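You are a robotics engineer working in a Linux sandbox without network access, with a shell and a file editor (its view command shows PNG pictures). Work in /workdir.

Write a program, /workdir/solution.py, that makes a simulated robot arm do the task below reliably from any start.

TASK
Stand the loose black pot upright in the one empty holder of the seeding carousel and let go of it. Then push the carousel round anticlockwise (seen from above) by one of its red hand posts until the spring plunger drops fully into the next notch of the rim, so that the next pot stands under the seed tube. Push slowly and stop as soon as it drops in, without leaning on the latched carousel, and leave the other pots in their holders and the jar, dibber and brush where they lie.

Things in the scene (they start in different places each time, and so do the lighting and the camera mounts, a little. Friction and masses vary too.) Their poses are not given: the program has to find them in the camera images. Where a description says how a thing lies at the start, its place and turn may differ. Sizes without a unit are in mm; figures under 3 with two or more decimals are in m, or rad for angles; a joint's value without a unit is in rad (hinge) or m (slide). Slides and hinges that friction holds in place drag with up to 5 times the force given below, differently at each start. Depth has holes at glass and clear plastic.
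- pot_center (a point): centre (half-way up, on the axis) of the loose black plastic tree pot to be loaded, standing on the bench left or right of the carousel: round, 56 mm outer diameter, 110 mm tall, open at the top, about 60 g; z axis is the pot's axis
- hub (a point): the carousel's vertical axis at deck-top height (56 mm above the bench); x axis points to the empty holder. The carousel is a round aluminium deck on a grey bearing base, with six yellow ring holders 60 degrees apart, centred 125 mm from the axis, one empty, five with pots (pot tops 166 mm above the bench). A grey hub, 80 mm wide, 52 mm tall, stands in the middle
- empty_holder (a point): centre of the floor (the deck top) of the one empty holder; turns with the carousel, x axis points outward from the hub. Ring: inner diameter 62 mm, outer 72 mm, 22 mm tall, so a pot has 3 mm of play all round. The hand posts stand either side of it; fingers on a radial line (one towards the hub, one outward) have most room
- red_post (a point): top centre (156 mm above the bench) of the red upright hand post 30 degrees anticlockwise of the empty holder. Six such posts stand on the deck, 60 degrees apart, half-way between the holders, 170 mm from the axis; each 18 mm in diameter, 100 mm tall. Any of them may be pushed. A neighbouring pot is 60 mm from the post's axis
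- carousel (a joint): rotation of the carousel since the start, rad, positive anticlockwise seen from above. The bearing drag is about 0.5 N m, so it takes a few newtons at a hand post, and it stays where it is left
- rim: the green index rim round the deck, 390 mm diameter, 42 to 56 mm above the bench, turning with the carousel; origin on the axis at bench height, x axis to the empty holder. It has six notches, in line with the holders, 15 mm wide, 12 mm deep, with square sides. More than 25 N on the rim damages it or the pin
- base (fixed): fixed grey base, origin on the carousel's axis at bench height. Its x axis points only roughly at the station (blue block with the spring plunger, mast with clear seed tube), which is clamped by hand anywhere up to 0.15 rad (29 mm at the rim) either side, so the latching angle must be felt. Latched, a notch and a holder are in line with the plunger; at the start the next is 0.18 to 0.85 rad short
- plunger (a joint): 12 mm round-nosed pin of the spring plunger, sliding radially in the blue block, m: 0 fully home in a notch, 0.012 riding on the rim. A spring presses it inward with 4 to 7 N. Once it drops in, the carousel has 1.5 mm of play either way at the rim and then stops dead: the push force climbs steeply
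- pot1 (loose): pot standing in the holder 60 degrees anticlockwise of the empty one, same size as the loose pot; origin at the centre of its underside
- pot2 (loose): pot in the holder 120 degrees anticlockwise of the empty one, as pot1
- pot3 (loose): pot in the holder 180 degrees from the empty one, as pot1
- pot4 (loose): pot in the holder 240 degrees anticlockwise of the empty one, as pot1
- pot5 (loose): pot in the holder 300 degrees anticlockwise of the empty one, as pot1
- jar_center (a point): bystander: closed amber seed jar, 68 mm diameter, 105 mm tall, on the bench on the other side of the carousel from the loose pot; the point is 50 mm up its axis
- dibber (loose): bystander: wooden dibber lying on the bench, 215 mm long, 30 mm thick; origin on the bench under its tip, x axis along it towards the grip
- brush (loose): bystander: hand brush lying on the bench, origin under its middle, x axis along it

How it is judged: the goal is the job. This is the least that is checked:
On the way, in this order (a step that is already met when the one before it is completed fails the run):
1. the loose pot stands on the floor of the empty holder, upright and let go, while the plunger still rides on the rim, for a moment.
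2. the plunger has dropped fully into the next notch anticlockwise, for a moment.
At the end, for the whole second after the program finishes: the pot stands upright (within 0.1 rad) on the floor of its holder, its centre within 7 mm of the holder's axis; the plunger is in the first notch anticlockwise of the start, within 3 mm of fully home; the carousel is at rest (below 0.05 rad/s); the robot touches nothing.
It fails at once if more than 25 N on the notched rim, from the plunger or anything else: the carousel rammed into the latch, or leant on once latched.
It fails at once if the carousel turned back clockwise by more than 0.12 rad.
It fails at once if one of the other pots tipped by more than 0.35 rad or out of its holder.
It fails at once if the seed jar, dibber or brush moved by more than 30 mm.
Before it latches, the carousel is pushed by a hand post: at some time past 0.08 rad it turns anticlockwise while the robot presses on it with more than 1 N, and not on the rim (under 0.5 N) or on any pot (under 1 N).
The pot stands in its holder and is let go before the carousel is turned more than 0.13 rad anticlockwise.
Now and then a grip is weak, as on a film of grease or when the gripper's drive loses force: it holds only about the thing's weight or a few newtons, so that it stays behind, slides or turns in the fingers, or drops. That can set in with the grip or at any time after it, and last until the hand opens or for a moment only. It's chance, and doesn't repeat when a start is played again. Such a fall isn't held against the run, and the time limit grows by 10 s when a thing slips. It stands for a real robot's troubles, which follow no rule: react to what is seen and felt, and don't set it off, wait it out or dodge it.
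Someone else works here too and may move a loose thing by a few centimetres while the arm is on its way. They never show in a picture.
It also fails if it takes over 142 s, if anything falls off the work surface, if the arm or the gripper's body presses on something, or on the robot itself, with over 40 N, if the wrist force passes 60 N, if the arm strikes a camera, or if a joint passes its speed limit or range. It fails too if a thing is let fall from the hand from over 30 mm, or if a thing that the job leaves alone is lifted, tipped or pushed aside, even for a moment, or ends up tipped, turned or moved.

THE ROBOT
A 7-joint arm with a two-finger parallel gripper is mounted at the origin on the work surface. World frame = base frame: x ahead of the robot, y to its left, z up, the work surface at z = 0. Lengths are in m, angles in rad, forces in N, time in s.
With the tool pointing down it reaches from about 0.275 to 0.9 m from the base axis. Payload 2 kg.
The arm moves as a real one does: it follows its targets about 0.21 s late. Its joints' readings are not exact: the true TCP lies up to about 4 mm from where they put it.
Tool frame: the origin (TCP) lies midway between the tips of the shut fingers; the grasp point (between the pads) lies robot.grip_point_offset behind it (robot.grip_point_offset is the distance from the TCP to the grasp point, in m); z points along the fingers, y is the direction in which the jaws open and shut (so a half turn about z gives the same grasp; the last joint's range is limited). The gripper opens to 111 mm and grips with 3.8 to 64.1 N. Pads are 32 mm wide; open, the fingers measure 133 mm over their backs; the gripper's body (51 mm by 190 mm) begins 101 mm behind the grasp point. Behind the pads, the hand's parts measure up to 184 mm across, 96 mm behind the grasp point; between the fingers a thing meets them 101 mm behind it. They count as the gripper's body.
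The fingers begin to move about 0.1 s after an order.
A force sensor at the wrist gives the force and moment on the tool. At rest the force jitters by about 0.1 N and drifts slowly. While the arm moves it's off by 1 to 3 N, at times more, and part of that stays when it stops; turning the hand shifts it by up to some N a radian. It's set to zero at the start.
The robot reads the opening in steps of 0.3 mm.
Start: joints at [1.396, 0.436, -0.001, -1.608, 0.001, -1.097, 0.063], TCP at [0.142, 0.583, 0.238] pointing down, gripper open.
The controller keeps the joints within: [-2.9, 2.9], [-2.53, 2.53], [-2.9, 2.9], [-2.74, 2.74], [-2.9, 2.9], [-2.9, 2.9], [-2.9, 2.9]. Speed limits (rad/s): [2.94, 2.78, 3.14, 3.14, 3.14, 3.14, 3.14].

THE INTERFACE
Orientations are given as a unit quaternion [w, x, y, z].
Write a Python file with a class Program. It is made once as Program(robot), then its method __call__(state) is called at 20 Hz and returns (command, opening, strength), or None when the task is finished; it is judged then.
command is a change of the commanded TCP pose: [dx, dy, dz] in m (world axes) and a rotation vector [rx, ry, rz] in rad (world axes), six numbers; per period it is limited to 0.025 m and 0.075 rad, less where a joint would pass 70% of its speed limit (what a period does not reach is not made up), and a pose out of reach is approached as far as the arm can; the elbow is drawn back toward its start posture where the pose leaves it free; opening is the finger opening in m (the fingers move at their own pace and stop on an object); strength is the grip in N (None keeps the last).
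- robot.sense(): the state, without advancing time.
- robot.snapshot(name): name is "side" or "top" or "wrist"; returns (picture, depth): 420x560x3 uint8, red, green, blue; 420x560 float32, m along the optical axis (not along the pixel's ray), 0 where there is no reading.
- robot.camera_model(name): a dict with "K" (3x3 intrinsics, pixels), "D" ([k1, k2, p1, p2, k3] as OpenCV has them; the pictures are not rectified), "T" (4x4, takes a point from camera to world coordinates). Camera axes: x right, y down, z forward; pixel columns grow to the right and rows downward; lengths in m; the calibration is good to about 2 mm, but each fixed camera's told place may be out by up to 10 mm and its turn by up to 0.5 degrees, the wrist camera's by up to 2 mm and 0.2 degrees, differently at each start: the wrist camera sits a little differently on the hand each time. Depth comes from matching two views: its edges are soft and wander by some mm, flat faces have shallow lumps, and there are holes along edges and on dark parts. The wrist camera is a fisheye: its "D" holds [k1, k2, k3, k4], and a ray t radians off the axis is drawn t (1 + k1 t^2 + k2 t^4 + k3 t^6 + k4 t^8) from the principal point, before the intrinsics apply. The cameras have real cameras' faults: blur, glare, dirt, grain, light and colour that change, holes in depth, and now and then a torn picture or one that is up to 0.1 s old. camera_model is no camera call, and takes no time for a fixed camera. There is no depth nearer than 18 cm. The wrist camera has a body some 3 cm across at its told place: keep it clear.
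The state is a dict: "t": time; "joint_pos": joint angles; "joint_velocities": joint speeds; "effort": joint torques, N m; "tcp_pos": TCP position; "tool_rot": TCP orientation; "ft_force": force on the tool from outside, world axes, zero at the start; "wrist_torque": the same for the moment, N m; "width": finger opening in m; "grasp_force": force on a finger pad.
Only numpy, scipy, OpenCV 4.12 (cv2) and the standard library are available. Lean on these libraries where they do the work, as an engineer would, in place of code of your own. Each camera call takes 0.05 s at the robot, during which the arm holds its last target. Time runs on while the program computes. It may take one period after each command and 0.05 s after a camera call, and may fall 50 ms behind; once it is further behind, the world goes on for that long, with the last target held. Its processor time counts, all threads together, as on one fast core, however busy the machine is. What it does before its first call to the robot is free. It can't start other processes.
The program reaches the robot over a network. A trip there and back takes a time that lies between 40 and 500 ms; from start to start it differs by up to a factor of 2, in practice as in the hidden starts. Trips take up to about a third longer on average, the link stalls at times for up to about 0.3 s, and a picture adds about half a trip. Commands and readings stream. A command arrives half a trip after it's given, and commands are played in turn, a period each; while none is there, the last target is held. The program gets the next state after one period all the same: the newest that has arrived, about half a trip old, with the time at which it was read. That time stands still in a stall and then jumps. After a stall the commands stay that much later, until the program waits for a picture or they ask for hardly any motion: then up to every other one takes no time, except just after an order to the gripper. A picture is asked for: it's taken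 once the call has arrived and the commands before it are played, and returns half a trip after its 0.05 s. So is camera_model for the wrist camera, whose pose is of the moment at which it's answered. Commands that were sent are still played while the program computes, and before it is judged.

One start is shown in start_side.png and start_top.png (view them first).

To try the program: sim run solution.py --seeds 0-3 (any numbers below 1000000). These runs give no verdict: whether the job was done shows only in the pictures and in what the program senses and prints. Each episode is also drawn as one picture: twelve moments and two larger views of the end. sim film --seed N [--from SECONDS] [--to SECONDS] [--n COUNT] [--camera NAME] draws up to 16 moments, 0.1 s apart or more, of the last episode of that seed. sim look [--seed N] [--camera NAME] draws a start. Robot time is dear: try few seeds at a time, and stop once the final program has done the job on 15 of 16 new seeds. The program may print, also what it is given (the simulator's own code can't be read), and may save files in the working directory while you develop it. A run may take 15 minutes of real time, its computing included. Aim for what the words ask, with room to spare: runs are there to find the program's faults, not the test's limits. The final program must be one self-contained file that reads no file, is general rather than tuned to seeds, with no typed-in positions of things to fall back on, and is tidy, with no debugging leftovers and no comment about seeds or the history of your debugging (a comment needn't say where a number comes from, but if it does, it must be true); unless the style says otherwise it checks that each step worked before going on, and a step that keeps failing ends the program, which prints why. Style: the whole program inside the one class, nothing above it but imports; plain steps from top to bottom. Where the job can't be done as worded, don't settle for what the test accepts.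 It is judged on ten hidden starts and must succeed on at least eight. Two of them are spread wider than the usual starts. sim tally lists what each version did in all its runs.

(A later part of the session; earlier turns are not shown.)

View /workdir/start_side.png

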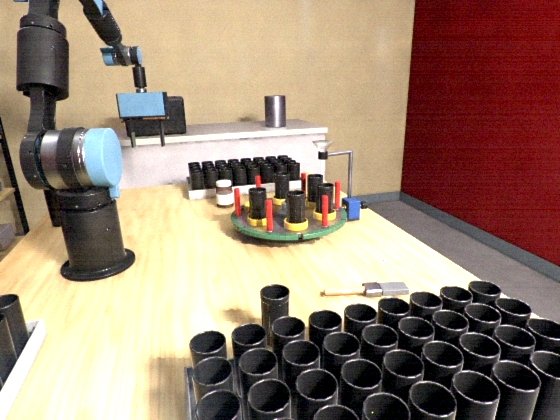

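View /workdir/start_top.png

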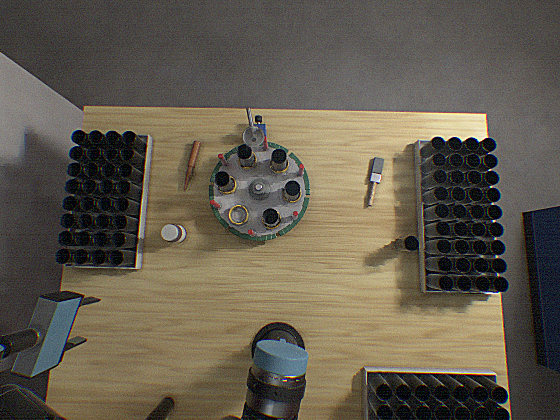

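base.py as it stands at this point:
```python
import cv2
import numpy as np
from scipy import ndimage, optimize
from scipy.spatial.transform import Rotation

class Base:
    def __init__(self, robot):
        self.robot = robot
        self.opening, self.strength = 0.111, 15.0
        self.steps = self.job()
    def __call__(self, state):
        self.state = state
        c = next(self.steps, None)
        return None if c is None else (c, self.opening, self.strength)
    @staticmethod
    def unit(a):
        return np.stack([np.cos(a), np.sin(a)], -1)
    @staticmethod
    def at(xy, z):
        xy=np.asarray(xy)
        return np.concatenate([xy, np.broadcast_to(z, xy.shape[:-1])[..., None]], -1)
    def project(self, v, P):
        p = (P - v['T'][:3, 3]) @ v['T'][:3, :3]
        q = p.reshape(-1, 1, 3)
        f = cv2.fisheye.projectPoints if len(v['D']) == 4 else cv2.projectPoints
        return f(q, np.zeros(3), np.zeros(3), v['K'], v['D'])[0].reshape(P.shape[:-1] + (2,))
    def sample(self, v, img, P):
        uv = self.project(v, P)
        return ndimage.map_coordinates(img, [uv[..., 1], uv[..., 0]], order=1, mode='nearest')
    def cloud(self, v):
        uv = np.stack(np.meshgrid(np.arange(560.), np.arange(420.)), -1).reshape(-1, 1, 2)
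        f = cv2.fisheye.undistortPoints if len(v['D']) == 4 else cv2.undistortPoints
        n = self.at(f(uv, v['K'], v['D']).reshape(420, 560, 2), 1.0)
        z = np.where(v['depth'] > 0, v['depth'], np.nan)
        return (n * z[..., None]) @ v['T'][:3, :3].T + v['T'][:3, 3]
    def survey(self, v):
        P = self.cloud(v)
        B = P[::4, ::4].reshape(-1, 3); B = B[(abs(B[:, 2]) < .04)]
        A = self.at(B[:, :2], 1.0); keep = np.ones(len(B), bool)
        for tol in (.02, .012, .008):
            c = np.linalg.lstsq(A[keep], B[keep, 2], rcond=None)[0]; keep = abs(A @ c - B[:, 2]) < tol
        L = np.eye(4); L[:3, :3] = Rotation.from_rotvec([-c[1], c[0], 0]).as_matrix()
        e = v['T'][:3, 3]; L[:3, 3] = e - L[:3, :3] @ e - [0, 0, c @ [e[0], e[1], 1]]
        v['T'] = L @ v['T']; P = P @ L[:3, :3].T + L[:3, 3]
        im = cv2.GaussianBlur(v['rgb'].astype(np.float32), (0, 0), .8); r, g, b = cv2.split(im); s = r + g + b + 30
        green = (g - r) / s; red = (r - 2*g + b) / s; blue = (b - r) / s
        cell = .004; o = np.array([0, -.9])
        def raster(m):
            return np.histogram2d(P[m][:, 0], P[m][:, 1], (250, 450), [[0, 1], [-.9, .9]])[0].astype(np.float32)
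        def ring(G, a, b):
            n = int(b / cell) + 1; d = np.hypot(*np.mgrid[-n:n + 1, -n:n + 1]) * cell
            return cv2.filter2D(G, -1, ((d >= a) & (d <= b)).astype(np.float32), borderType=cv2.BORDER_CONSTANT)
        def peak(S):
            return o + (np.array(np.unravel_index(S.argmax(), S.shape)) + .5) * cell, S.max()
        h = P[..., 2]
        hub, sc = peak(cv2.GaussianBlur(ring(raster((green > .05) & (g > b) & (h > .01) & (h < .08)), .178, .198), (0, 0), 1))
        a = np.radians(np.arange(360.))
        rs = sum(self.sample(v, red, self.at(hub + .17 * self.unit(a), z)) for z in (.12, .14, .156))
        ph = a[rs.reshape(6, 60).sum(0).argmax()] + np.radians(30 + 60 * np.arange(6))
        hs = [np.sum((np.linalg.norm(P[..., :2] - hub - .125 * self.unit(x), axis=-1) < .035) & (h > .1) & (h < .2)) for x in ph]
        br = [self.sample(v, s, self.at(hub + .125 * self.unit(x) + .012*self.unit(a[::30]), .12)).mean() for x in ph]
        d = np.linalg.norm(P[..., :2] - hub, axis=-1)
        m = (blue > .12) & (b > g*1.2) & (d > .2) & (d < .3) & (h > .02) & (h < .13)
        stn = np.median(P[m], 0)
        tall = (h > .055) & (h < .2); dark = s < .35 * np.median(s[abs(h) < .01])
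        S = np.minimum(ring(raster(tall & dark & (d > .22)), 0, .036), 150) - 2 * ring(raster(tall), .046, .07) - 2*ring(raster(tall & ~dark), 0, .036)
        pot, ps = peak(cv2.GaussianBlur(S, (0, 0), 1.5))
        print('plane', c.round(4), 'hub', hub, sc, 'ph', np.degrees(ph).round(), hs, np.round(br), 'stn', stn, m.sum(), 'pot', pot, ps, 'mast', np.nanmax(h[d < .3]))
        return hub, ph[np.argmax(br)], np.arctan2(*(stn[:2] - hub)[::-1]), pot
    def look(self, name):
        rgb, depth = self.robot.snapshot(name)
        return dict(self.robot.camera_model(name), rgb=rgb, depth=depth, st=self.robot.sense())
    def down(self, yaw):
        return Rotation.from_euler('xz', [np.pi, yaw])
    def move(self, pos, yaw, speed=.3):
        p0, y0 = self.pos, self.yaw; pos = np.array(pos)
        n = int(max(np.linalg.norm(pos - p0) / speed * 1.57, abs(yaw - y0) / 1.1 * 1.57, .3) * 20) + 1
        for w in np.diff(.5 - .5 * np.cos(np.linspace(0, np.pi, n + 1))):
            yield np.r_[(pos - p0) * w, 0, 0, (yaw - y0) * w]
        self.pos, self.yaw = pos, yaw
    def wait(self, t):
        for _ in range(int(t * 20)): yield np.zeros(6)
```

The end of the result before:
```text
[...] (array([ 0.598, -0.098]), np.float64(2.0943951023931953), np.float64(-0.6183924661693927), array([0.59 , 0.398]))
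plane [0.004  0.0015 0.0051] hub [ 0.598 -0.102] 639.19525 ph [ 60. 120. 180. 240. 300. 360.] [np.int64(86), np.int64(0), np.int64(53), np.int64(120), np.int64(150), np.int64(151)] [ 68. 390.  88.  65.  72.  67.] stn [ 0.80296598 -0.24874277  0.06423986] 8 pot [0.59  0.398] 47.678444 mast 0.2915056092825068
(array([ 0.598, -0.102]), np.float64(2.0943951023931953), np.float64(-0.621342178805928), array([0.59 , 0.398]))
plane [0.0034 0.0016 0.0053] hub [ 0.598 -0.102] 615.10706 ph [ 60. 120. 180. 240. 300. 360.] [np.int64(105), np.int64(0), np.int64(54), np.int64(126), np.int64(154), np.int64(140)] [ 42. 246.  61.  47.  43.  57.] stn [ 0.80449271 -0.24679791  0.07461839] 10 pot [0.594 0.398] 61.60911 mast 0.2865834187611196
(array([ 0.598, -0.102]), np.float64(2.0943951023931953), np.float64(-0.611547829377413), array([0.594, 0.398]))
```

```bash
cd /workdir; python3 - <<'E'
s=open('base.py').read()
a=s.index("        tall = (h > .055)"); b=s.index("        pot, ps =")
s=s[:a]+'''        tall = raster((h > .045) & (h < .2)); dark = (s < .4 * np.median(s[abs(h) < .01])).astype(np.float32)
        G = o + (np.stack(np.mgrid[:250, :450], -1) + .5) * cell
        top = self.sample(v, dark, self.at(G, .11))
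        S = np.minimum(ring(tall, 0, .036) / 40, 1) * ring(top, 0, .026) / 137 - ring(tall, .046, .08) / 150
        S[np.linalg.norm(G - hub, axis=-1) < .22] = -1
'''+s[b:]
s=s.replace("        print('plane'","        S[np.linalg.norm(G - pot, axis=-1) < .06] = -1; print('second', peak(S))\n        print('plane'").replace("hs, np.round","np.array(hs), np.round")
open('base.py','w').write(s)
E
python3 -c "
import pickle,glob
from base import *
b=Base.__new__(Base)
for f in sorted(glob.glob('data/p0*')):
    d=pickle.load(open(f,'rb'))
    for im,z in d['top']: b.survey(dict(d['top_m'],rgb=im,depth=z))
"
cat base.py > probe1.py; cat >> probe1.py <<'E'
import pickle
class Program(Base):
    def job(s):
        np.set_printoptions(precision=4,suppress=True,linewidth=200)
        s.pos=s.state['tcp_pos']; x=Rotation.from_quat(s.state['tool_rot'],scalar_first=True).apply([1,0,0]); s.yaw=np.arctan2(x[1],x[0])
        D={}; log=[]
        def run(g):
            for c in g:
                log.append((c,s.state)); yield c
        def snap(n):
            yield from run(s.wait(.6)); D[n]=s.look('wrist'); print(n,D[n]['st']['t'],D[n]['st']['tcp_pos']-s.pos,D[n]['st']['joint_pos'],D[n]['st']['ft_force'],D[n]['st']['width'],D[n]['st']['grasp_force'])
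        D['top']=s.look('top'); hub,ph,stn,pot=D['res']=s.survey(dict(D['top']))
        yield from run(s.move([*s.pos[:2],.3],s.yaw))
        yield from run(s.move([hub[0]-.1,hub[1],.33],0)); yield from snap('over')
        hol=hub+.125*s.unit(ph); yaw=ph-np.pi/2
        yield from run(s.move([*hol,.21],yaw)); yield from snap('hold')
        yield from run(s.move([*pot,.21],np.pi/2)); yield from snap('pot1')
        yield from run(s.move([*pot,.135],np.pi/2)); yield from snap('pot2')
        yield from run(s.move([*pot,.06],np.pi/2,.08)); yield from run(s.wait(.4))
        s.opening=0.; yield from run(s.wait(1.5)); yield from snap('grip')
        yield from run(s.move([*pot,.25],np.pi/2,.15)); yield from snap('lift')
        yield from run(s.move([*hol,.25],yaw)); yield from run(s.move([*hol,.15],yaw,.1)); yield from snap('pre')
        D['top2']=s.look('top');D['side2']=s.look('side')
        D['log']=log
        f='/workdir/data/p1_%d.pkl'%(abs(D['top']['T'][0,3])*1e6); print(f); pickle.dump(D,open(f,'wb'))
E
sim run probe1.py --seeds 3-5
```

```text
second (array([0.09, 0.01]), np.float32(0.36013237))
plane [-0.0021  0.0071 -0.0048] hub [ 0.57  -0.054] 692.31104 ph [ 57. 117. 177. 237. 297. 357.] [100  68   0  66  80  97] [ 56.  64. 495.  73.  63.  64.] stn [0.7707141  0.05331647 0.08389027] 40 pot [ 0.366 -0.446] 0.7272927 mast 0.2879990987087414
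second (array([0.09 , 0.014]), np.float32(0.44641352))
plane [-0.0017  0.0074 -0.0049] hub [ 0.57  -0.054] 683.976 ph [ 57. 117. 177. 237. 297. 357.] [106  57   0  78  97  96] [ 69.  84. 617.  97.  82.  84.] stn [0.7700721  0.05485628 0.07610383] 36 pot [ 0.362 -0.446] 0.74907804 mast 0.28851081194555284
second (array([0.09 , 0.006]), np.float32(0.305195))
plane [-0.0023  0.0075 -0.0047] hub [ 0.57  -0.054] 700.3871 ph [ 57. 117. 177. 237. 297. 357.] [121  34   0  71 125 115] [ 77.  94. 655. 103.  92.  93.] stn [0.76905088 0.05255751 0.08008578] 37 pot [ 0.366 -0.446] 0.729268 mast 0.28944860081616947
second (array([0.094, 0.022]), np.float32(0.59001017))
plane [0.0036 0.0012 0.0054] hub [ 0.598 -0.098] 608.5491 ph [ 60. 120. 180. 240. 300. 360.] [ 85   0  50 115 110 119] [ 57. 303.  70.  55.  70.  73.] stn [ 0.80473983 -0.24509227  0.08052742] 13 pot [0.578 0.378] 0.7982832 mast 0.28750723405395034
second (array([0.094, 0.018]), np.float32(0.5474732))
plane [0.004  0.0015 0.0051] hub [ 0.598 -0.102] 639.19525 ph [ 60. 120. 180. 240. 300. 360.] [ 86   0  53 120 150 151] [ 68. 390.  88.  65.  72.  67.] stn [ 0.80296598 -0.24874277  0.06423986] 8 pot [0.578 0.378] 0.7781164 mast 0.2915056092825068
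second (array([0.094, 0.014]), np.float32(0.6992595))
plane [0.0034 0.0016 0.0053] hub [ 0.598 -0.102] 615.10706 ph [ 60. 120. 180. 240. 300. 360.] [105   0  54 126 154 140] [ 42. 246.  61.  47.  43.  57.] stn [ 0.80449271 -0.24679791  0.07461839] 10 pot [0.578 0.378] 0.78373253 mast 0.2865834187611196
seed 3: ran (30.83 s, 0.24 s of it while the program computed)
  peaks (forces smoothed over 0.04 s; joint_speed as a share of its limit): {'wrist_N': 7.42, 'joint_speed': 0.29}; upsets: ['pot was moved 25 mm at 11.1 s']
  printed:
    second (array([0.09 , 0.026]), np.float32(0.47994065))
    plane [-0.0019 -0.0057  0.0053] hub [ 0.578 -0.134] 695.5891 ph [ 36.  96. 156. 216. 276. 336.] [ 91  69   0  70 118 129] [ 66.  59. 427.  78.  91. 108.] stn [ 0.8046 -0.1206  0.081 ] 27 pot [0.558 0.282] 0.77228546 mast 0.289880031638862
    over 6.5583 [0.0002 0.0006 0.0006] [ 0.0968  0.2664 -0.3638 -1.657   0.0992 -1.2367 -0.2881] [ 0.0886 -0.0675 -0.1487] 0.11099999999999999 0.0
    hold 9.6917 [0.0003 0.0007 0.0007] [-0.021   0.2704 -0.0896 -1.9426  0.0297 -0.9298 -1.2779] [-0.2245 -0.0987 -0.3867] 0.11099999999999999 0.0
    pot1 13.1417 [0.0002 0.0004 0.0007] [ 0.4592  0.4848  0.1023 -1.5962 -0.0545 -1.0633 -0.9945] [-0.2895 -0.1117 -0.6717] 0.11099999999999999 0.0
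    pot2 14.9833 [-0.0002  0.0002  0.0006] [ 0.485   0.569   0.0652 -1.6636 -0.0444 -0.911  -1.0036] [-0.5558  0.0222 -0.5288] 0.11099999999999999 0.0
    grip 19.8333 [0.0001 0.0004 0.0007] [ 0.5197  0.6738  0.0143 -1.6998 -0.0128 -0.7684 -1.0306] [-1.7209 -0.5705  2.405 ] 0.056999999999999995 14.392554759979248
    lift 23.2917 [0.0002 0.0005 0.0007] [ 0.5154  0.4658  0.0206 -1.5269 -0.0101 -1.1491 -1.0328] [ 0.0531  0.1661 -0.8532] 0.05519999999999999 14.400886092334986
    pre 28.3417 [0.0002 0.0005 0.0007] [ 0.0207  0.3663 -0.1458 -1.9958  0.0737 -0.7845 -1.3197] [-0.2651 -0.3988 -0.8742] 0.05519999999999999 14.400527137331665
    /workdir/data/p1_369914.pkl
seed 4: ran (29.27 s, 0.25 s of it while the program computed)
  peaks (forces smoothed over 0.04 s; joint_speed as a share of its limit): {'wrist_N': 1.5, 'joint_speed': 0.2}
  printed:
    second (array([0.09 , 0.026]), np.float32(0.48271343))
    plane [-0.0028  0.     -0.0054] hub [ 0.622 -0.046] 580.87854 ph [ 66. 126. 186. 246. 306. 366.] [106   0  49 117 155 123] [ 79. 598.  75.  76.  87.  81.] stn [ 0.8257 -0.1805  0.0796] 32 pot [0.522 0.286] 0.7806285 mast 0.2845795288366165
    over 6.5667 [0.0002 0.0006 0.0006] [ 0.2223  0.3036 -0.3071 -1.6019  0.0953 -1.2511 -0.1019] [0.2028 0.6149 0.1035] 0.11099999999999999 0.0
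    hold 8.975 [0.0002 0.0005 0.0007] [ 0.23    0.3993 -0.0804 -1.7509  0.0373 -0.9928 -0.4928] [ 0.3696  0.2578 -0.0062] 0.11099999999999999 0.0
    pot1 11.8583 [0.0002 0.0004 0.0008] [ 0.4741  0.4314  0.1273 -1.6837 -0.062  -1.0304 -0.9489] [0.3517 0.2914 0.169 ] 0.11099999999999999 0.0
    pot2 13.7833 [0.0002 0.0004 0.0007] [ 0.5122  0.5225  0.0755 -1.7481 -0.0491 -0.8728 -0.9614] [0.3363 0.3953 0.3116] 0.11099999999999999 0.0
    grip 18.7083 [0.0002 0.0005 0.0007] [ 0.5639  0.637   0.0027 -1.7798 -0.0024 -0.7248 -1.0029] [ 0.1623 -0.121  -0.2693] 0.055799999999999995 14.920732341706753
    lift 22.2167 [0.0002 0.0005 0.0007] [ 0.5648  0.4181  0.0013 -1.6044 -0.0005 -1.1191 -1.0047] [ 0.2385  0.3759 -0.2023] 0.055799999999999995 14.920834489166737
    pre 26.675 [0.0002 0.0005 0.0007] [ 0.257   0.4794 -0.1189 -1.8036  0.0721 -0.8629 -0.5239] [ 0.3319  0.6035 -0.4513] 0.055799999999999995 14.920385219156742
    /workdir/data/p1_344290.pkl
seed 5: ran (32.32 s, 0.21 s of it while the program computed)
  peaks (forces smoothed over 0.04 s; joint_speed as a share of its limit): {'wrist_N': 1.48, 'joint_speed': 0.24}
  printed:
    second (array([0.09, 0.03]), np.float32(0.44178984))
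    plane [-0.0002  0.0004 -0.0008] hub [0.582 0.098] 771.7896 ph [ 72. 132. 192. 252. 312. 372.] [138   0  46  59  98 129] [133. 526. 128. 126. 108. 101.] stn [0.7957 0.0079 0.0731] 146 pot [0.414 0.438] 0.75610435 mast 0.28964642185011297
    over 6.25 [0.0001 0.0005 0.0007] [ 0.5324  0.2438 -0.3103 -1.677   0.0782 -1.2331  0.2047] [ 0.8548 -0.4043 -0.165 ] 0.11099999999999999 0.0
    hold 9.25 [0.0002 0.0005 0.0007] [ 0.4942  0.3695 -0.0738 -1.7963  0.0322 -0.977  -0.3257] [ 0.516  -0.073   0.2566] 0.11099999999999999 0.0
    pot1 12.6 [0.0002 0.0004 0.0007] [ 0.7868  0.4439  0.127  -1.6634 -0.0632 -1.0383 -0.6371] [ 0.0453 -0.2382 -0.1453] 0.11099999999999999 0.0
    pot2 14.9333 [0.0002 0.0005 0.0008] [ 0.8232  0.5335  0.0768 -1.7278 -0.0505 -0.8821 -0.6493] [-0.0664 -0.2599  0.0015] 0.11099999999999999 0.0
    grip 20.2667 [0.0002 0.0005 0.0007] [ 0.8726  0.646   0.0064 -1.7601 -0.0057 -0.7355 -0.6888] [ 0.0475 -0.342  -0.8509] 0.055799999999999995 14.957188108528499
    lift 24.2 [0.0003 0.0004 0.0007] [ 0.8725  0.43    0.0062 -1.5853 -0.0029 -1.1264 -0.6912] [-0.1292 -0.4813 -0.895 ] 0.055799999999999995 14.956857973302249
    pre 29.15 [0.0001 0.0005 0.0007] [ 0.5304  0.4546 -0.1241 -1.847   0.0728 -0.8444 -0.3626] [ 0.1614 -0.3478 -0.6356] 0.055799999999999995 14.957397210382624
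    /workdir/data/p1_354444.pkl
seed 3 drawn, picture: /workdir/pics/film_5_3.png
seed 4 drawn, picture: /workdir/pics/film_5_4.png
seed 5 drawn, picture: /workdir/pics/film_5_5.png
3 run
```

```bash
cd /workdir; cat > v1.py <<'E'
import pickle,glob,cv2,numpy as np
from base import Base
b=Base.__new__(Base)
F=['data/p1_369914.pkl','data/p1_344290.pkl','data/p1_354444.pkl']
Ds=[pickle.load(open(f,'rb')) for f in F]
def hm(v):
    P=b.cloud(v);h=cv2.applyColorMap(np.clip(np.nan_to_num(P[...,2]+.02)/.22*255,0,255).astype(np.uint8),cv2.COLORMAP_TURBO); h[v['depth']==0]=255;return h
for o,ns in (('m.png',['over','hold','pre']),('m2.png',['pot1','pot2','lift'])):
    cv2.imwrite(o,np.vstack([np.hstack([D[n]['rgb'][...,::-1] for n in ns]) for D in Ds]+[np.hstack([hm(Ds[2][n]) for n in ns])]))
E
python3 v1.py
```

View /workdir/m.png

View /workdir/m2.png

View /workdir/pics/film_5_3.png

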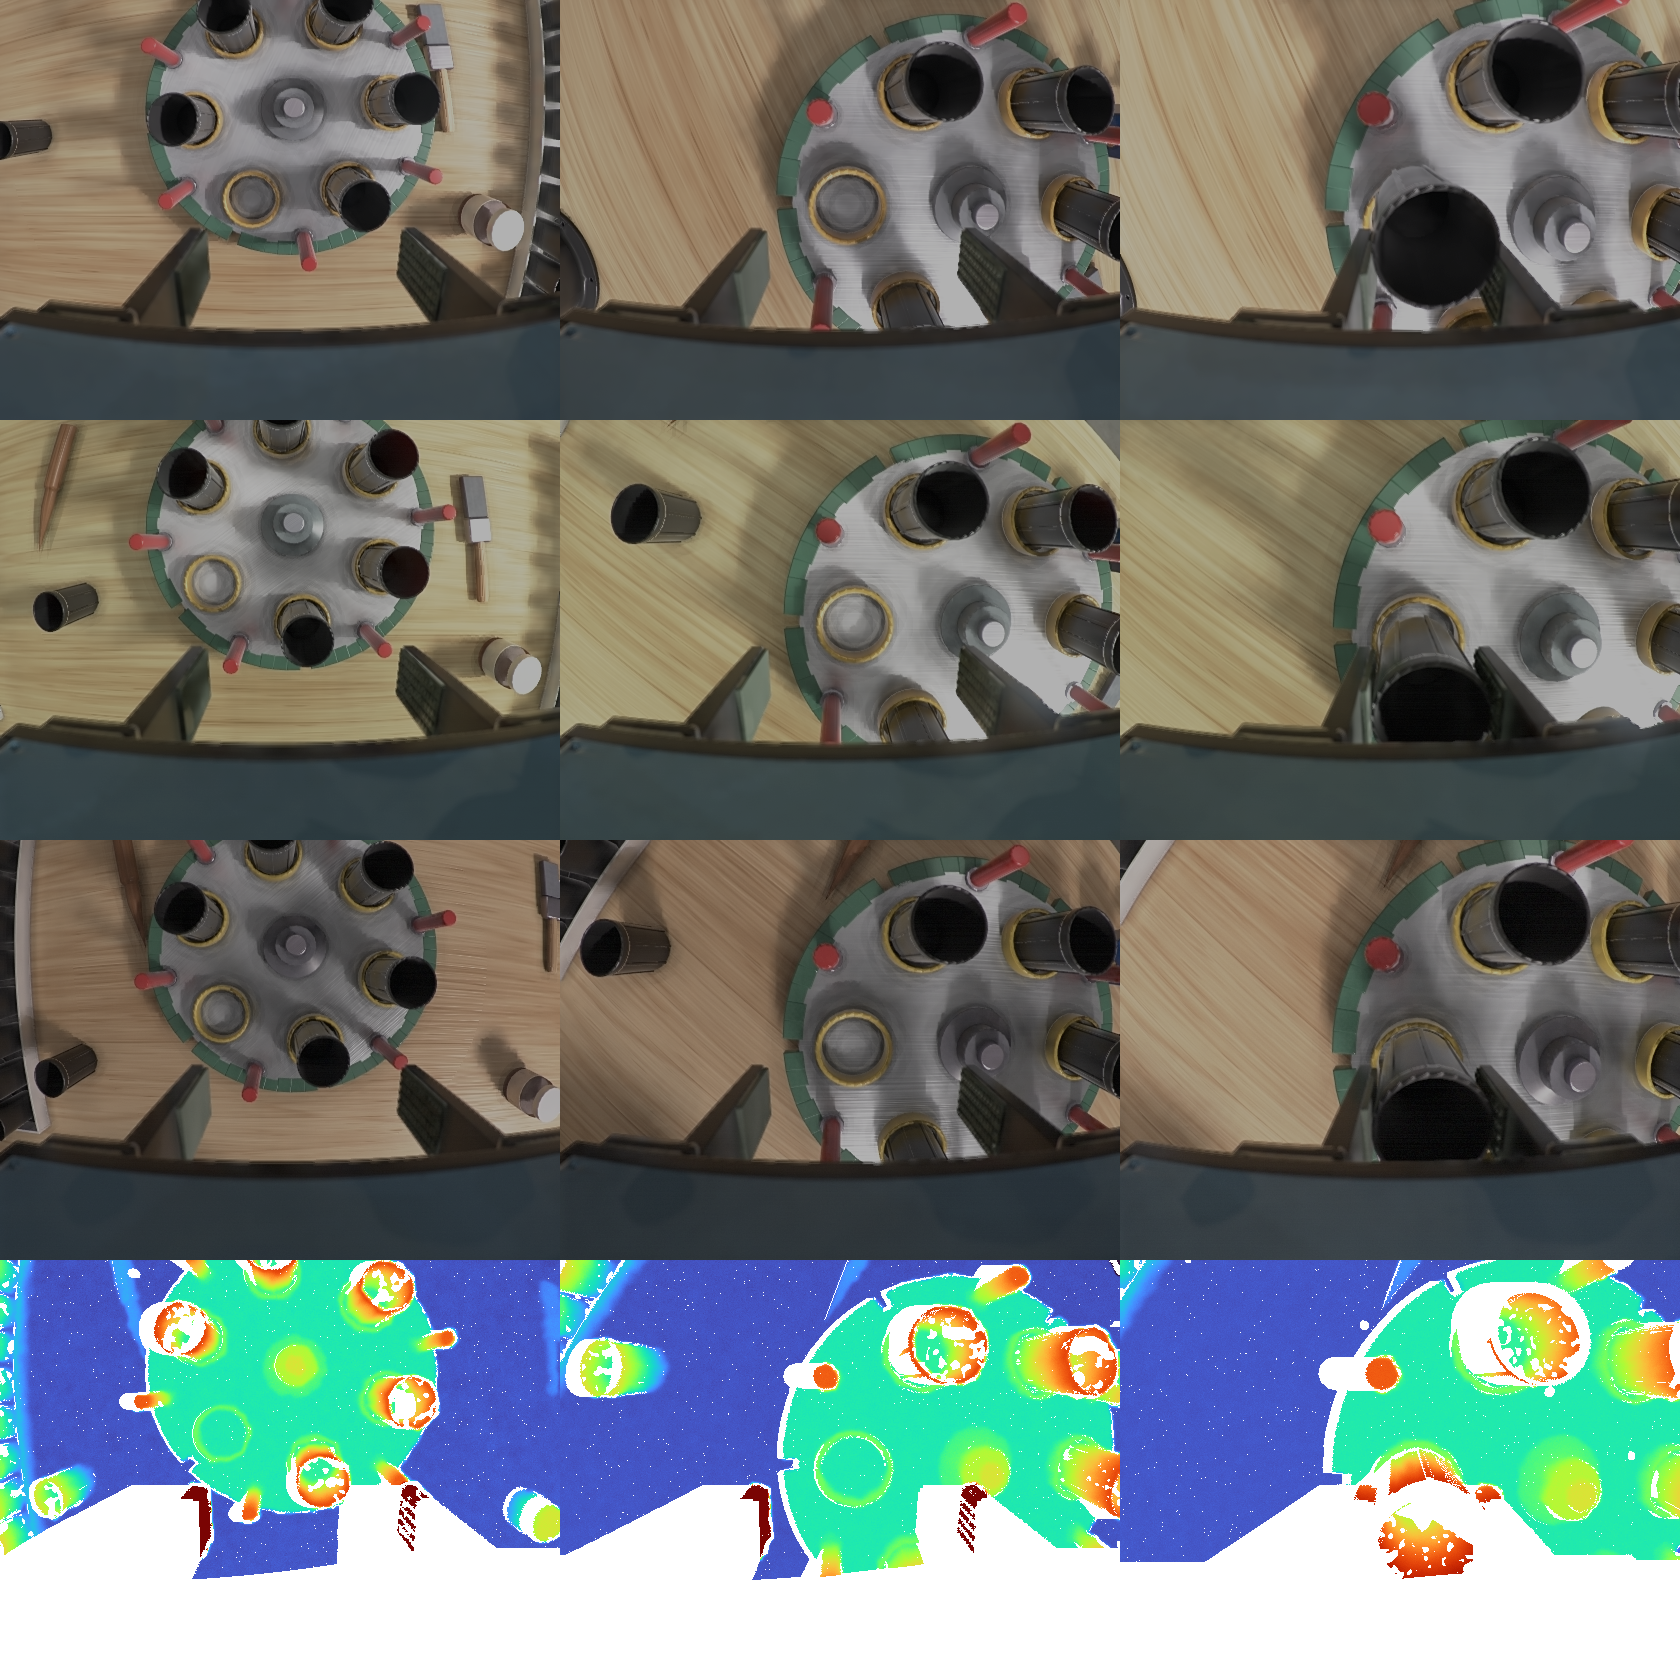

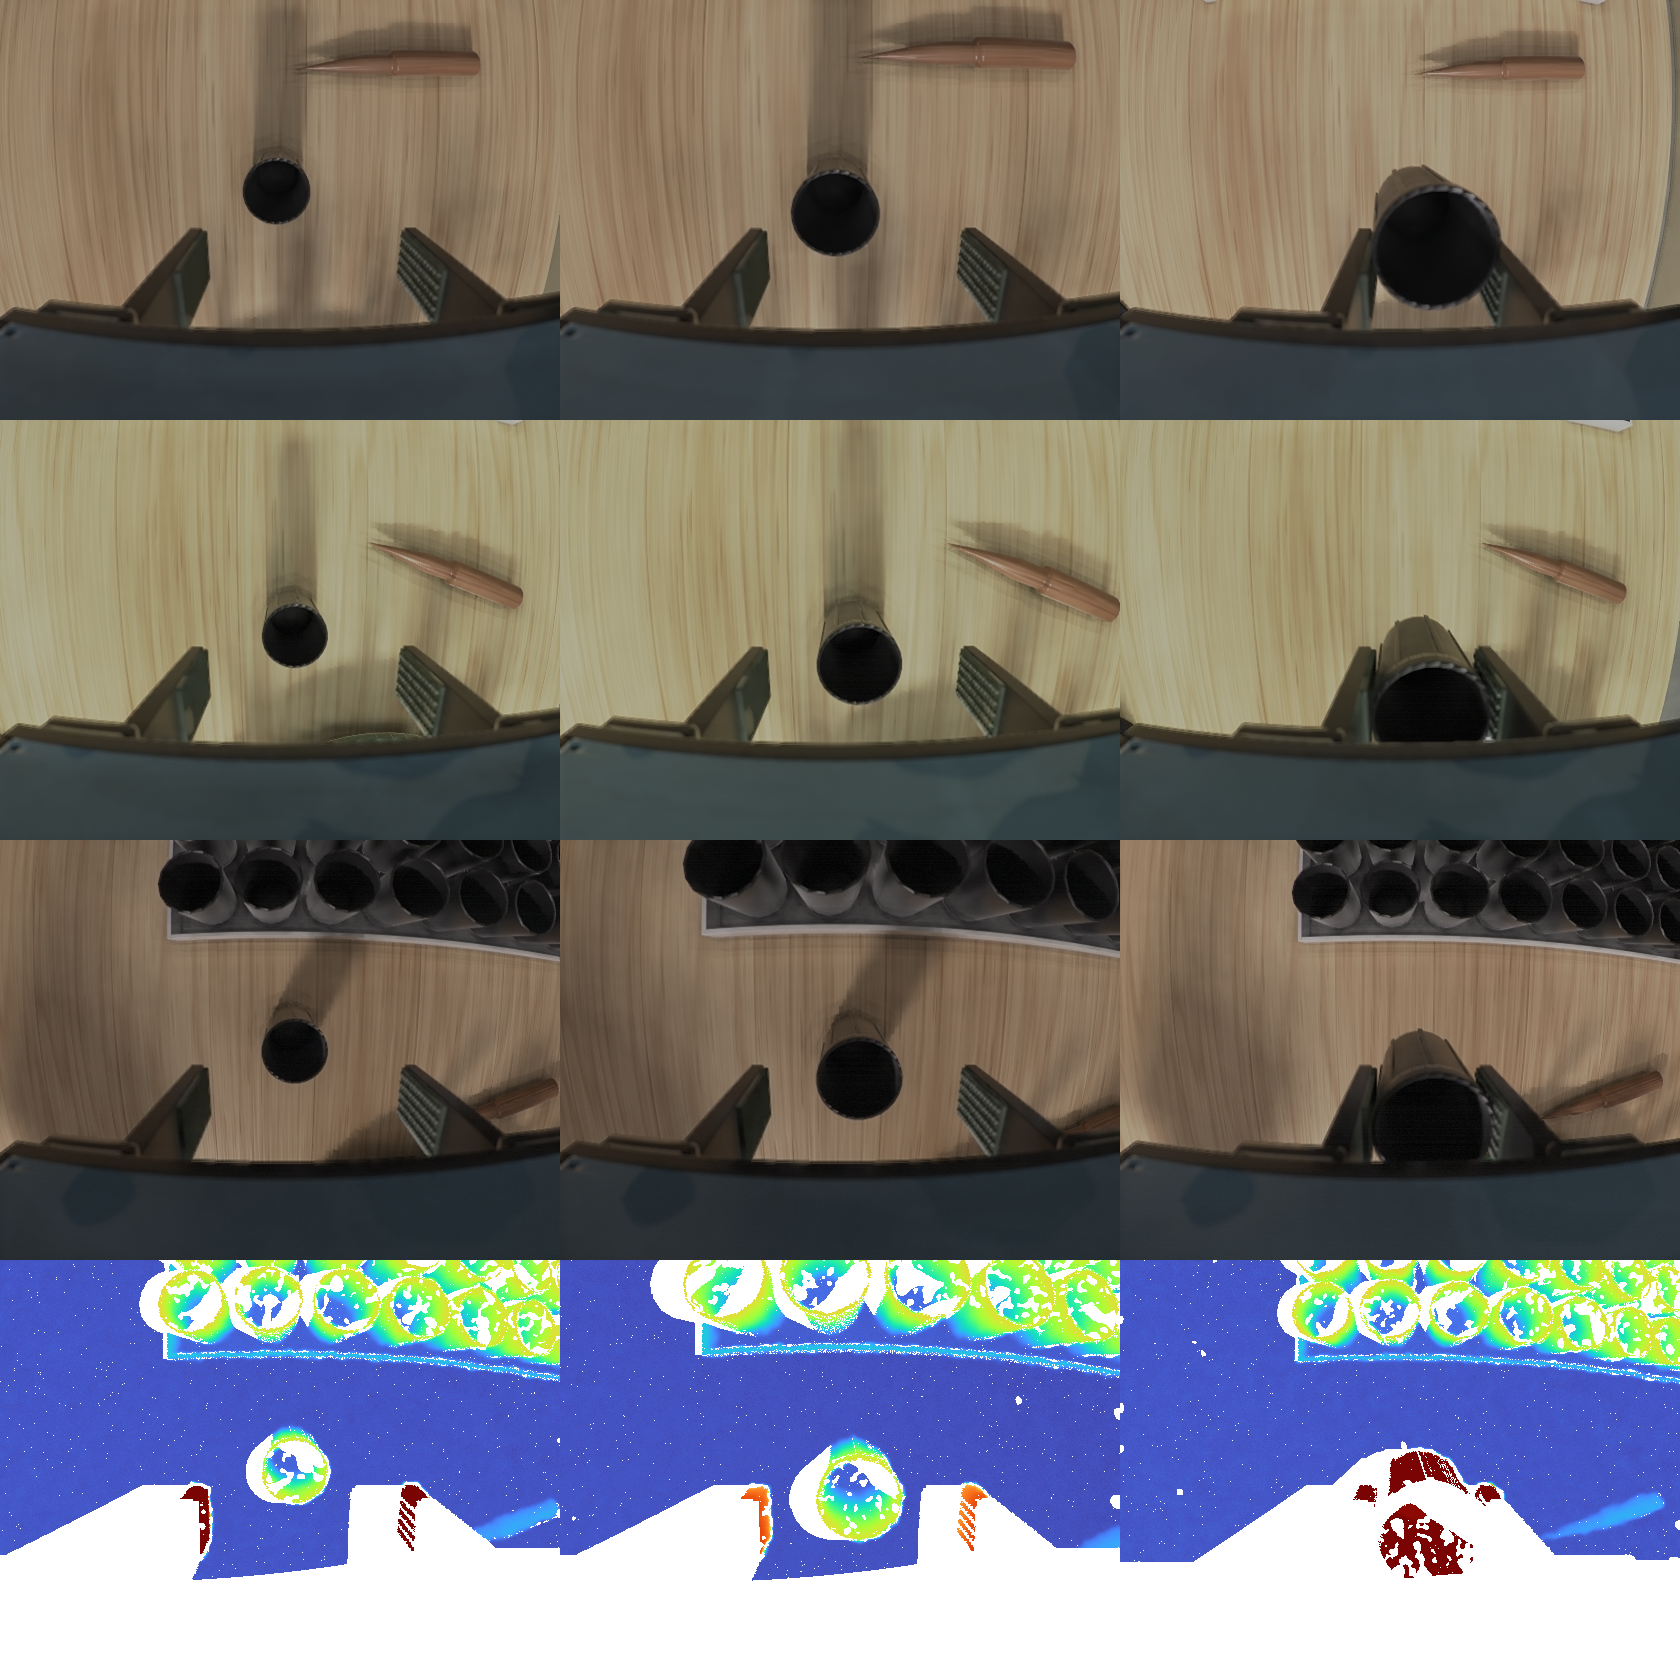

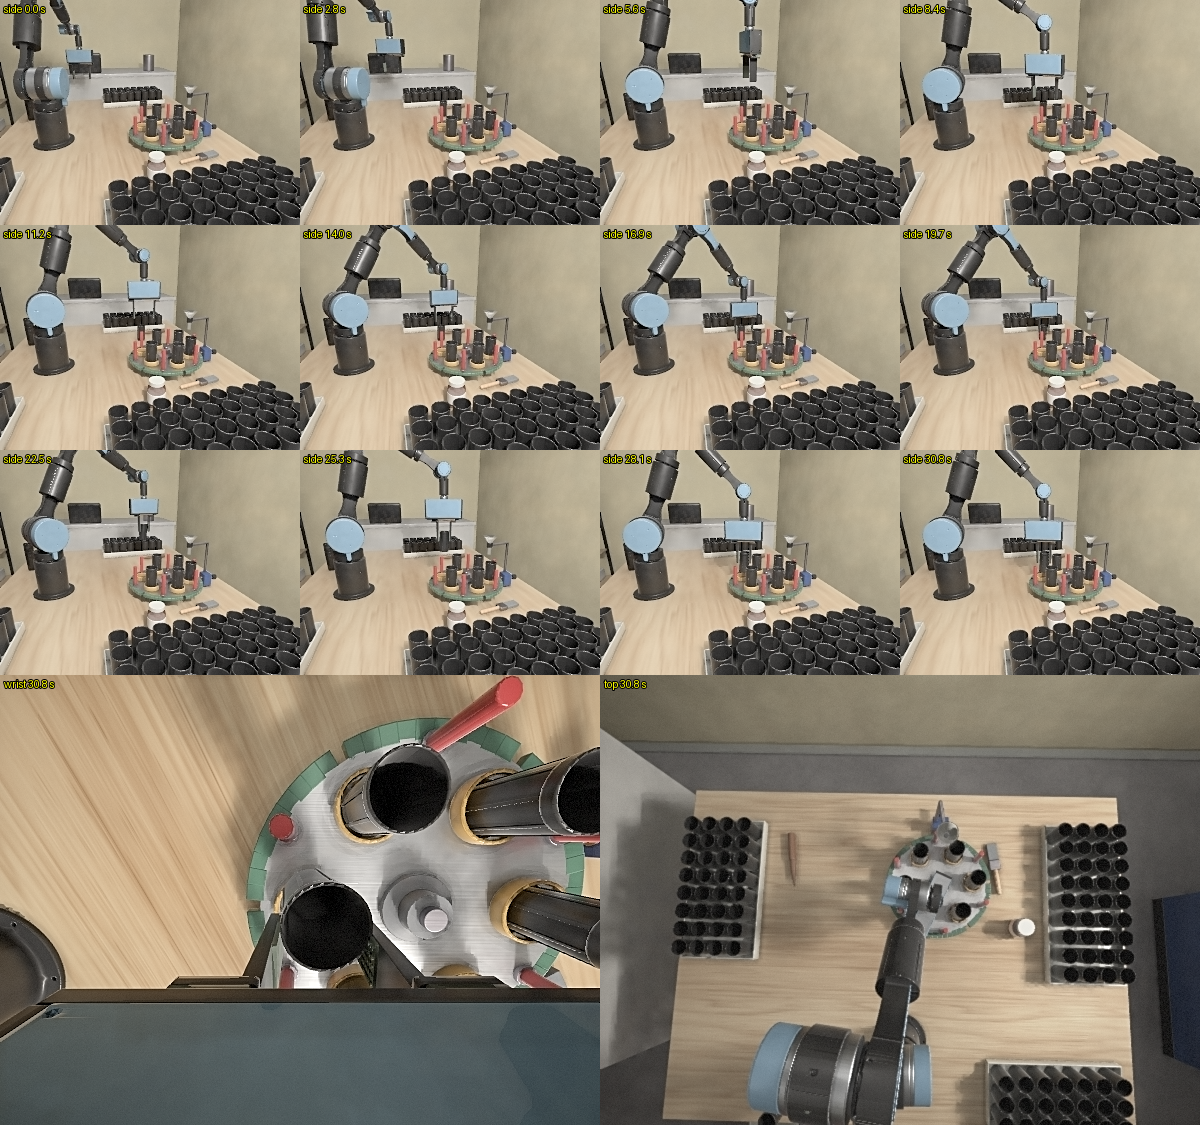

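```bash
cd /workdir; cat > v2.py <<'E'
import pickle,glob,cv2,numpy as np,time
from base import *
np.set_printoptions(precision=1,suppress=True,linewidth=200)
b=Base.__new__(Base)
F=['data/p1_369914.pkl','data/p1_344290.pkl','data/p1_354444.pkl']
def circ(Q,c,r):
    f=optimize.least_squares(lambda x:np.linalg.norm(Q[:,:2]-x[:2],axis=1)-x[2],[*c,r],loss='soft_l1',f_scale=.001);return f.x*1e3,len(Q)
def scat(Q,i,j,c,col=None):
    im=np.full((400,400,3),255,np.uint8)
    for q in Q:
        u,v=int(200+(q[i]-c[i])*3000),int(200-(q[j]-c[j])*3000)
        if 0<=u<400 and 0<=v<400: im[v,u]=0
    if j==1: cv2.circle(im,(200,200),84,(0,0,255))
    return im
rows=[]
for f in F:
    D=pickle.load(open(f,'rb')); hub,ph,stn,pot=D['res']; hol=hub+.125*b.unit(ph); print(f,hub*1e3,hol*1e3,pot*1e3); row=[]
    for n in ['over','hold','pre','pot1','pot2','grip','lift']:
        v=D[n];t=time.time();P=b.cloud(v);h=P[...,2]
        r,g,bl=cv2.split(v['rgb'].astype(np.float32));s=r+g+bl+30
        B=P[abs(h)<.007];B=B[abs(B[:,2]-np.median(B[:,2]))<.004];c=np.linalg.lstsq(b.at(B[:,:2]-v['T'][:2,3],1.),B[:,2],rcond=None)[0]
        d=np.linalg.norm(P[...,:2]-hub,axis=-1)
        st=v['st'];Rt=Rotation.from_quat(st['tool_rot'],scalar_first=True).as_matrix()
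        print(' ',n,'plane',c*1e3, 'cam',Rt.T@(v['T'][:3,3]-st['tcp_pos'])*1e3)
        if n in('over','hold','pre'):
            dz=np.median(h[(d<.17)&(abs(h-.056)<.008)]);print('    deck',dz)
            dh=np.linalg.norm(P[...,:2]-hol,axis=-1)
            print('    ring',circ(P[(dh<.05)&(h>dz+.012)&(h<dz+.03)],hol,.033))
            ps=[]
            for k in range(6):
                p=hub+.17*b.unit(ph+np.pi/6+k*np.pi/3); m=(np.linalg.norm(P[...,:2]-p,axis=-1)<.03)&(h>dz+.095)&((r-g)/s>.15)
                if m.sum()>30: ps.append([k,*P[m].mean(0)*1e3,m.sum()])
            print(np.array(ps))
        if n in('pot1','pot2','grip'):
            Q=P[(np.linalg.norm(P[...,:2]-pot,axis=-1)<.07)&(h>.02)&(h<.118)];x,k=circ(Q,pot,.028);print('    pot',x,k,np.percentile(Q[:,2],98))
            if n=='pot2': c=[*x[:2]/1e3,.055];row+=[scat(Q,0,1,c),scat(Q[abs(Q[:,0]-c[0])<.008],1,2,c)]
        if n=='lift':
            Q=(P[h>.1]-st['tcp_pos'])@Rt*[1,1,-1];row+=[scat(Q,0,1,[0,0,0]),scat(Q[abs(Q[:,1])<.008],0,2,[0,0,0])]
    rows.append(np.hstack(row))
cv2.imwrite('m.png',np.vstack(rows))
E
python3 v2.py; python3 -c "
import cv2,numpy as np
a=cv2.imread('start_side.png')[130:250,280:400];b=cv2.imread('pics/look_5.png')[95:175,225:305];c=cv2.imread('pics/look_1.png')[105:185,230:310]
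cv2.imwrite('m2.png',np.hstack([cv2.resize(x,(600,600),interpolation=cv2.INTER_CUBIC) for x in (a,b,c)]))"
```

View /workdir/m.png

View /workdir/m2.png

```text
data/p1_369914.pkl [ 578. -134.] [463.8 -83.2] [558. 282.]
  over plane [-3.6  2.2  0.3] cam [  73.3  -14.1 -197.5]
    deck 0.05634926555458947
    ring (array([455.7, -83. ,  33.4]), 752)
[[   0.   402.1 -149.2  155.7  134. ]
 [   1.   499.3 -287.1  155.7  125. ]
 [   2.   666.2 -270.1  154.7   96. ]
 [   4.   639.    19.4  155.7  159. ]
 [   5.   472.9    2.9  155.7  138. ]]
  hold plane [-4.6 -0.1  0.7] cam [  73.3  -14.1 -197.5]
    deck 0.056500890312379204
    ring (array([456.2, -83. ,  33.2]), 1331)
[[   0.   403.3 -143.7  153.7   55. ]
 [   4.   637.1   19.4  155.3  314. ]
 [   5.   470.6    3.1  156.4  405. ]]
  pre plane [-3.9 -0.   1.2] cam [  73.3  -14.1 -197.5]
    deck 0.056987203150641624
    ring (array([460.9, -78.3,  39.4]), 23)
[[  5.  471.5   2.5 157.2 759. ]]
  pot1 plane [-3.9 -2.7  0.8] cam [  73.3  -14.1 -197.5]
    pot [541.6 299.9  26.1] 1578 0.11042466480241987
  pot2 plane [-5.9 -4.  -0.6] cam [  73.3  -14.1 -197.5]
    pot [540.7 299.5  26.4] 3028 0.10985150556665065
  grip plane [-3.6 -2.4  1.2] cam [  73.3  -14.1 -197.5]
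    pot [556.6 301.7  26.1] 3106 0.09003351115962245
  lift plane [-3.5 -2.3  1.1] cam [  73.3  -14.1 -197.5]
data/p1_344290.pkl [622. -46.] [548.5  55.1] [522. 286.]
  over plane [-3.5  0.9 -1.2] cam [  73.3  -14.1 -197.5]
    deck 0.05486710808934836
    ring (array([546.2,  53.9,  33.4]), 828)
[[   0.   466.3   22.4  154.6  152. ]
 [   2.   637.  -213.9  153.1  108. ]
 [   5.   601.5  121.1  153.8  139. ]]
  hold plane [-4.9 -0.8 -1.6] cam [  73.3  -14.1 -197.5]
    deck 0.05453446196562947
    ring (array([546.6,  54.1,  33.2]), 1351)
[[  4.  754.   53.9 152.8 256. ]
 [  5.  601.5 122.3 153.9 371. ]]
  pre plane [-3.1 -0.5 -0.3] cam [  73.3  -14.1 -197.5]
    deck 0.05577127927462194
    ring (array([547.5,  55.1,  32.9]), 931)
[[  5.  602.2 122.2 155.3 728. ]]
  pot1 plane [-3.  -2.9 -0.9] cam [  73.3  -14.1 -197.5]
    pot [521.2 282.4  26.4] 1787 0.10928080798452312
  pot2 plane [-4.1 -3.8 -2. ] cam [  73.3  -14.1 -197.5]
    pot [521.  281.9  26.3] 3512 0.10801340648650798
  grip plane [-2.7 -3.  -0.7] cam [  73.3  -14.1 -197.5]
    pot [522.4 282.7  26.4] 4894 0.08871498889491553
  lift plane [-2.5 -2.6 -0.6] cam [  73.3  -14.1 -197.5]
data/p1_354444.pkl [582.  98.] [498.4 190.9] [414. 438.]
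  over plane [-3.1 -0.6  0.6] cam [  73.3  -14.1 -197.5]
    deck 0.05642700954569596
    ring (array([492.8, 185.1,  33.5]), 758)
[[  0.  417.2 146.2 155.6 133. ]
 [  1.  453.9 -17.  156.9  94. ]
 [  2.  613.  -67.8 154.7 108. ]
 [  5.  540.2 259.1 156.  162. ]]
  hold plane [-3.  -1.6  0.1] cam [  73.3  -14.1 -197.5]
    deck 0.05615744249653215
    ring (array([493.6, 188.1,  33.3]), 1354)
[[  4.  699.5 210.9 154.8 278. ]
 [  5.  539.9 261.4 155.3 392. ]]
  pre plane [-1.4 -0.8  1.1] cam [  73.3  -14.1 -197.5]
    deck 0.057087581440172896
    ring (array([492.7, 187.2,  34.8]), 688)
[[  5.  540.7 261.4 156.5 728. ]]
  pot1 plane [-1.2 -1.2  0.7] cam [  73.3  -14.1 -197.5]
    pot [413.  438.9  26.2] 1867 0.10986641156326933
  pot2 plane [-1.8 -1.3 -0.5] cam [  73.3  -14.1 -197.5]
    pot [413.2 438.3  26.4] 4028 0.10919764628596865
  grip plane [-0.7  2.1  0.8] cam [  73.3  -14.1 -197.5]
    pot [415.  439.1  26.3] 5264 0.09092864007075929
  lift plane [-0.7 -1.1  1.1] cam [  73.3  -14.1 -197.5]
```

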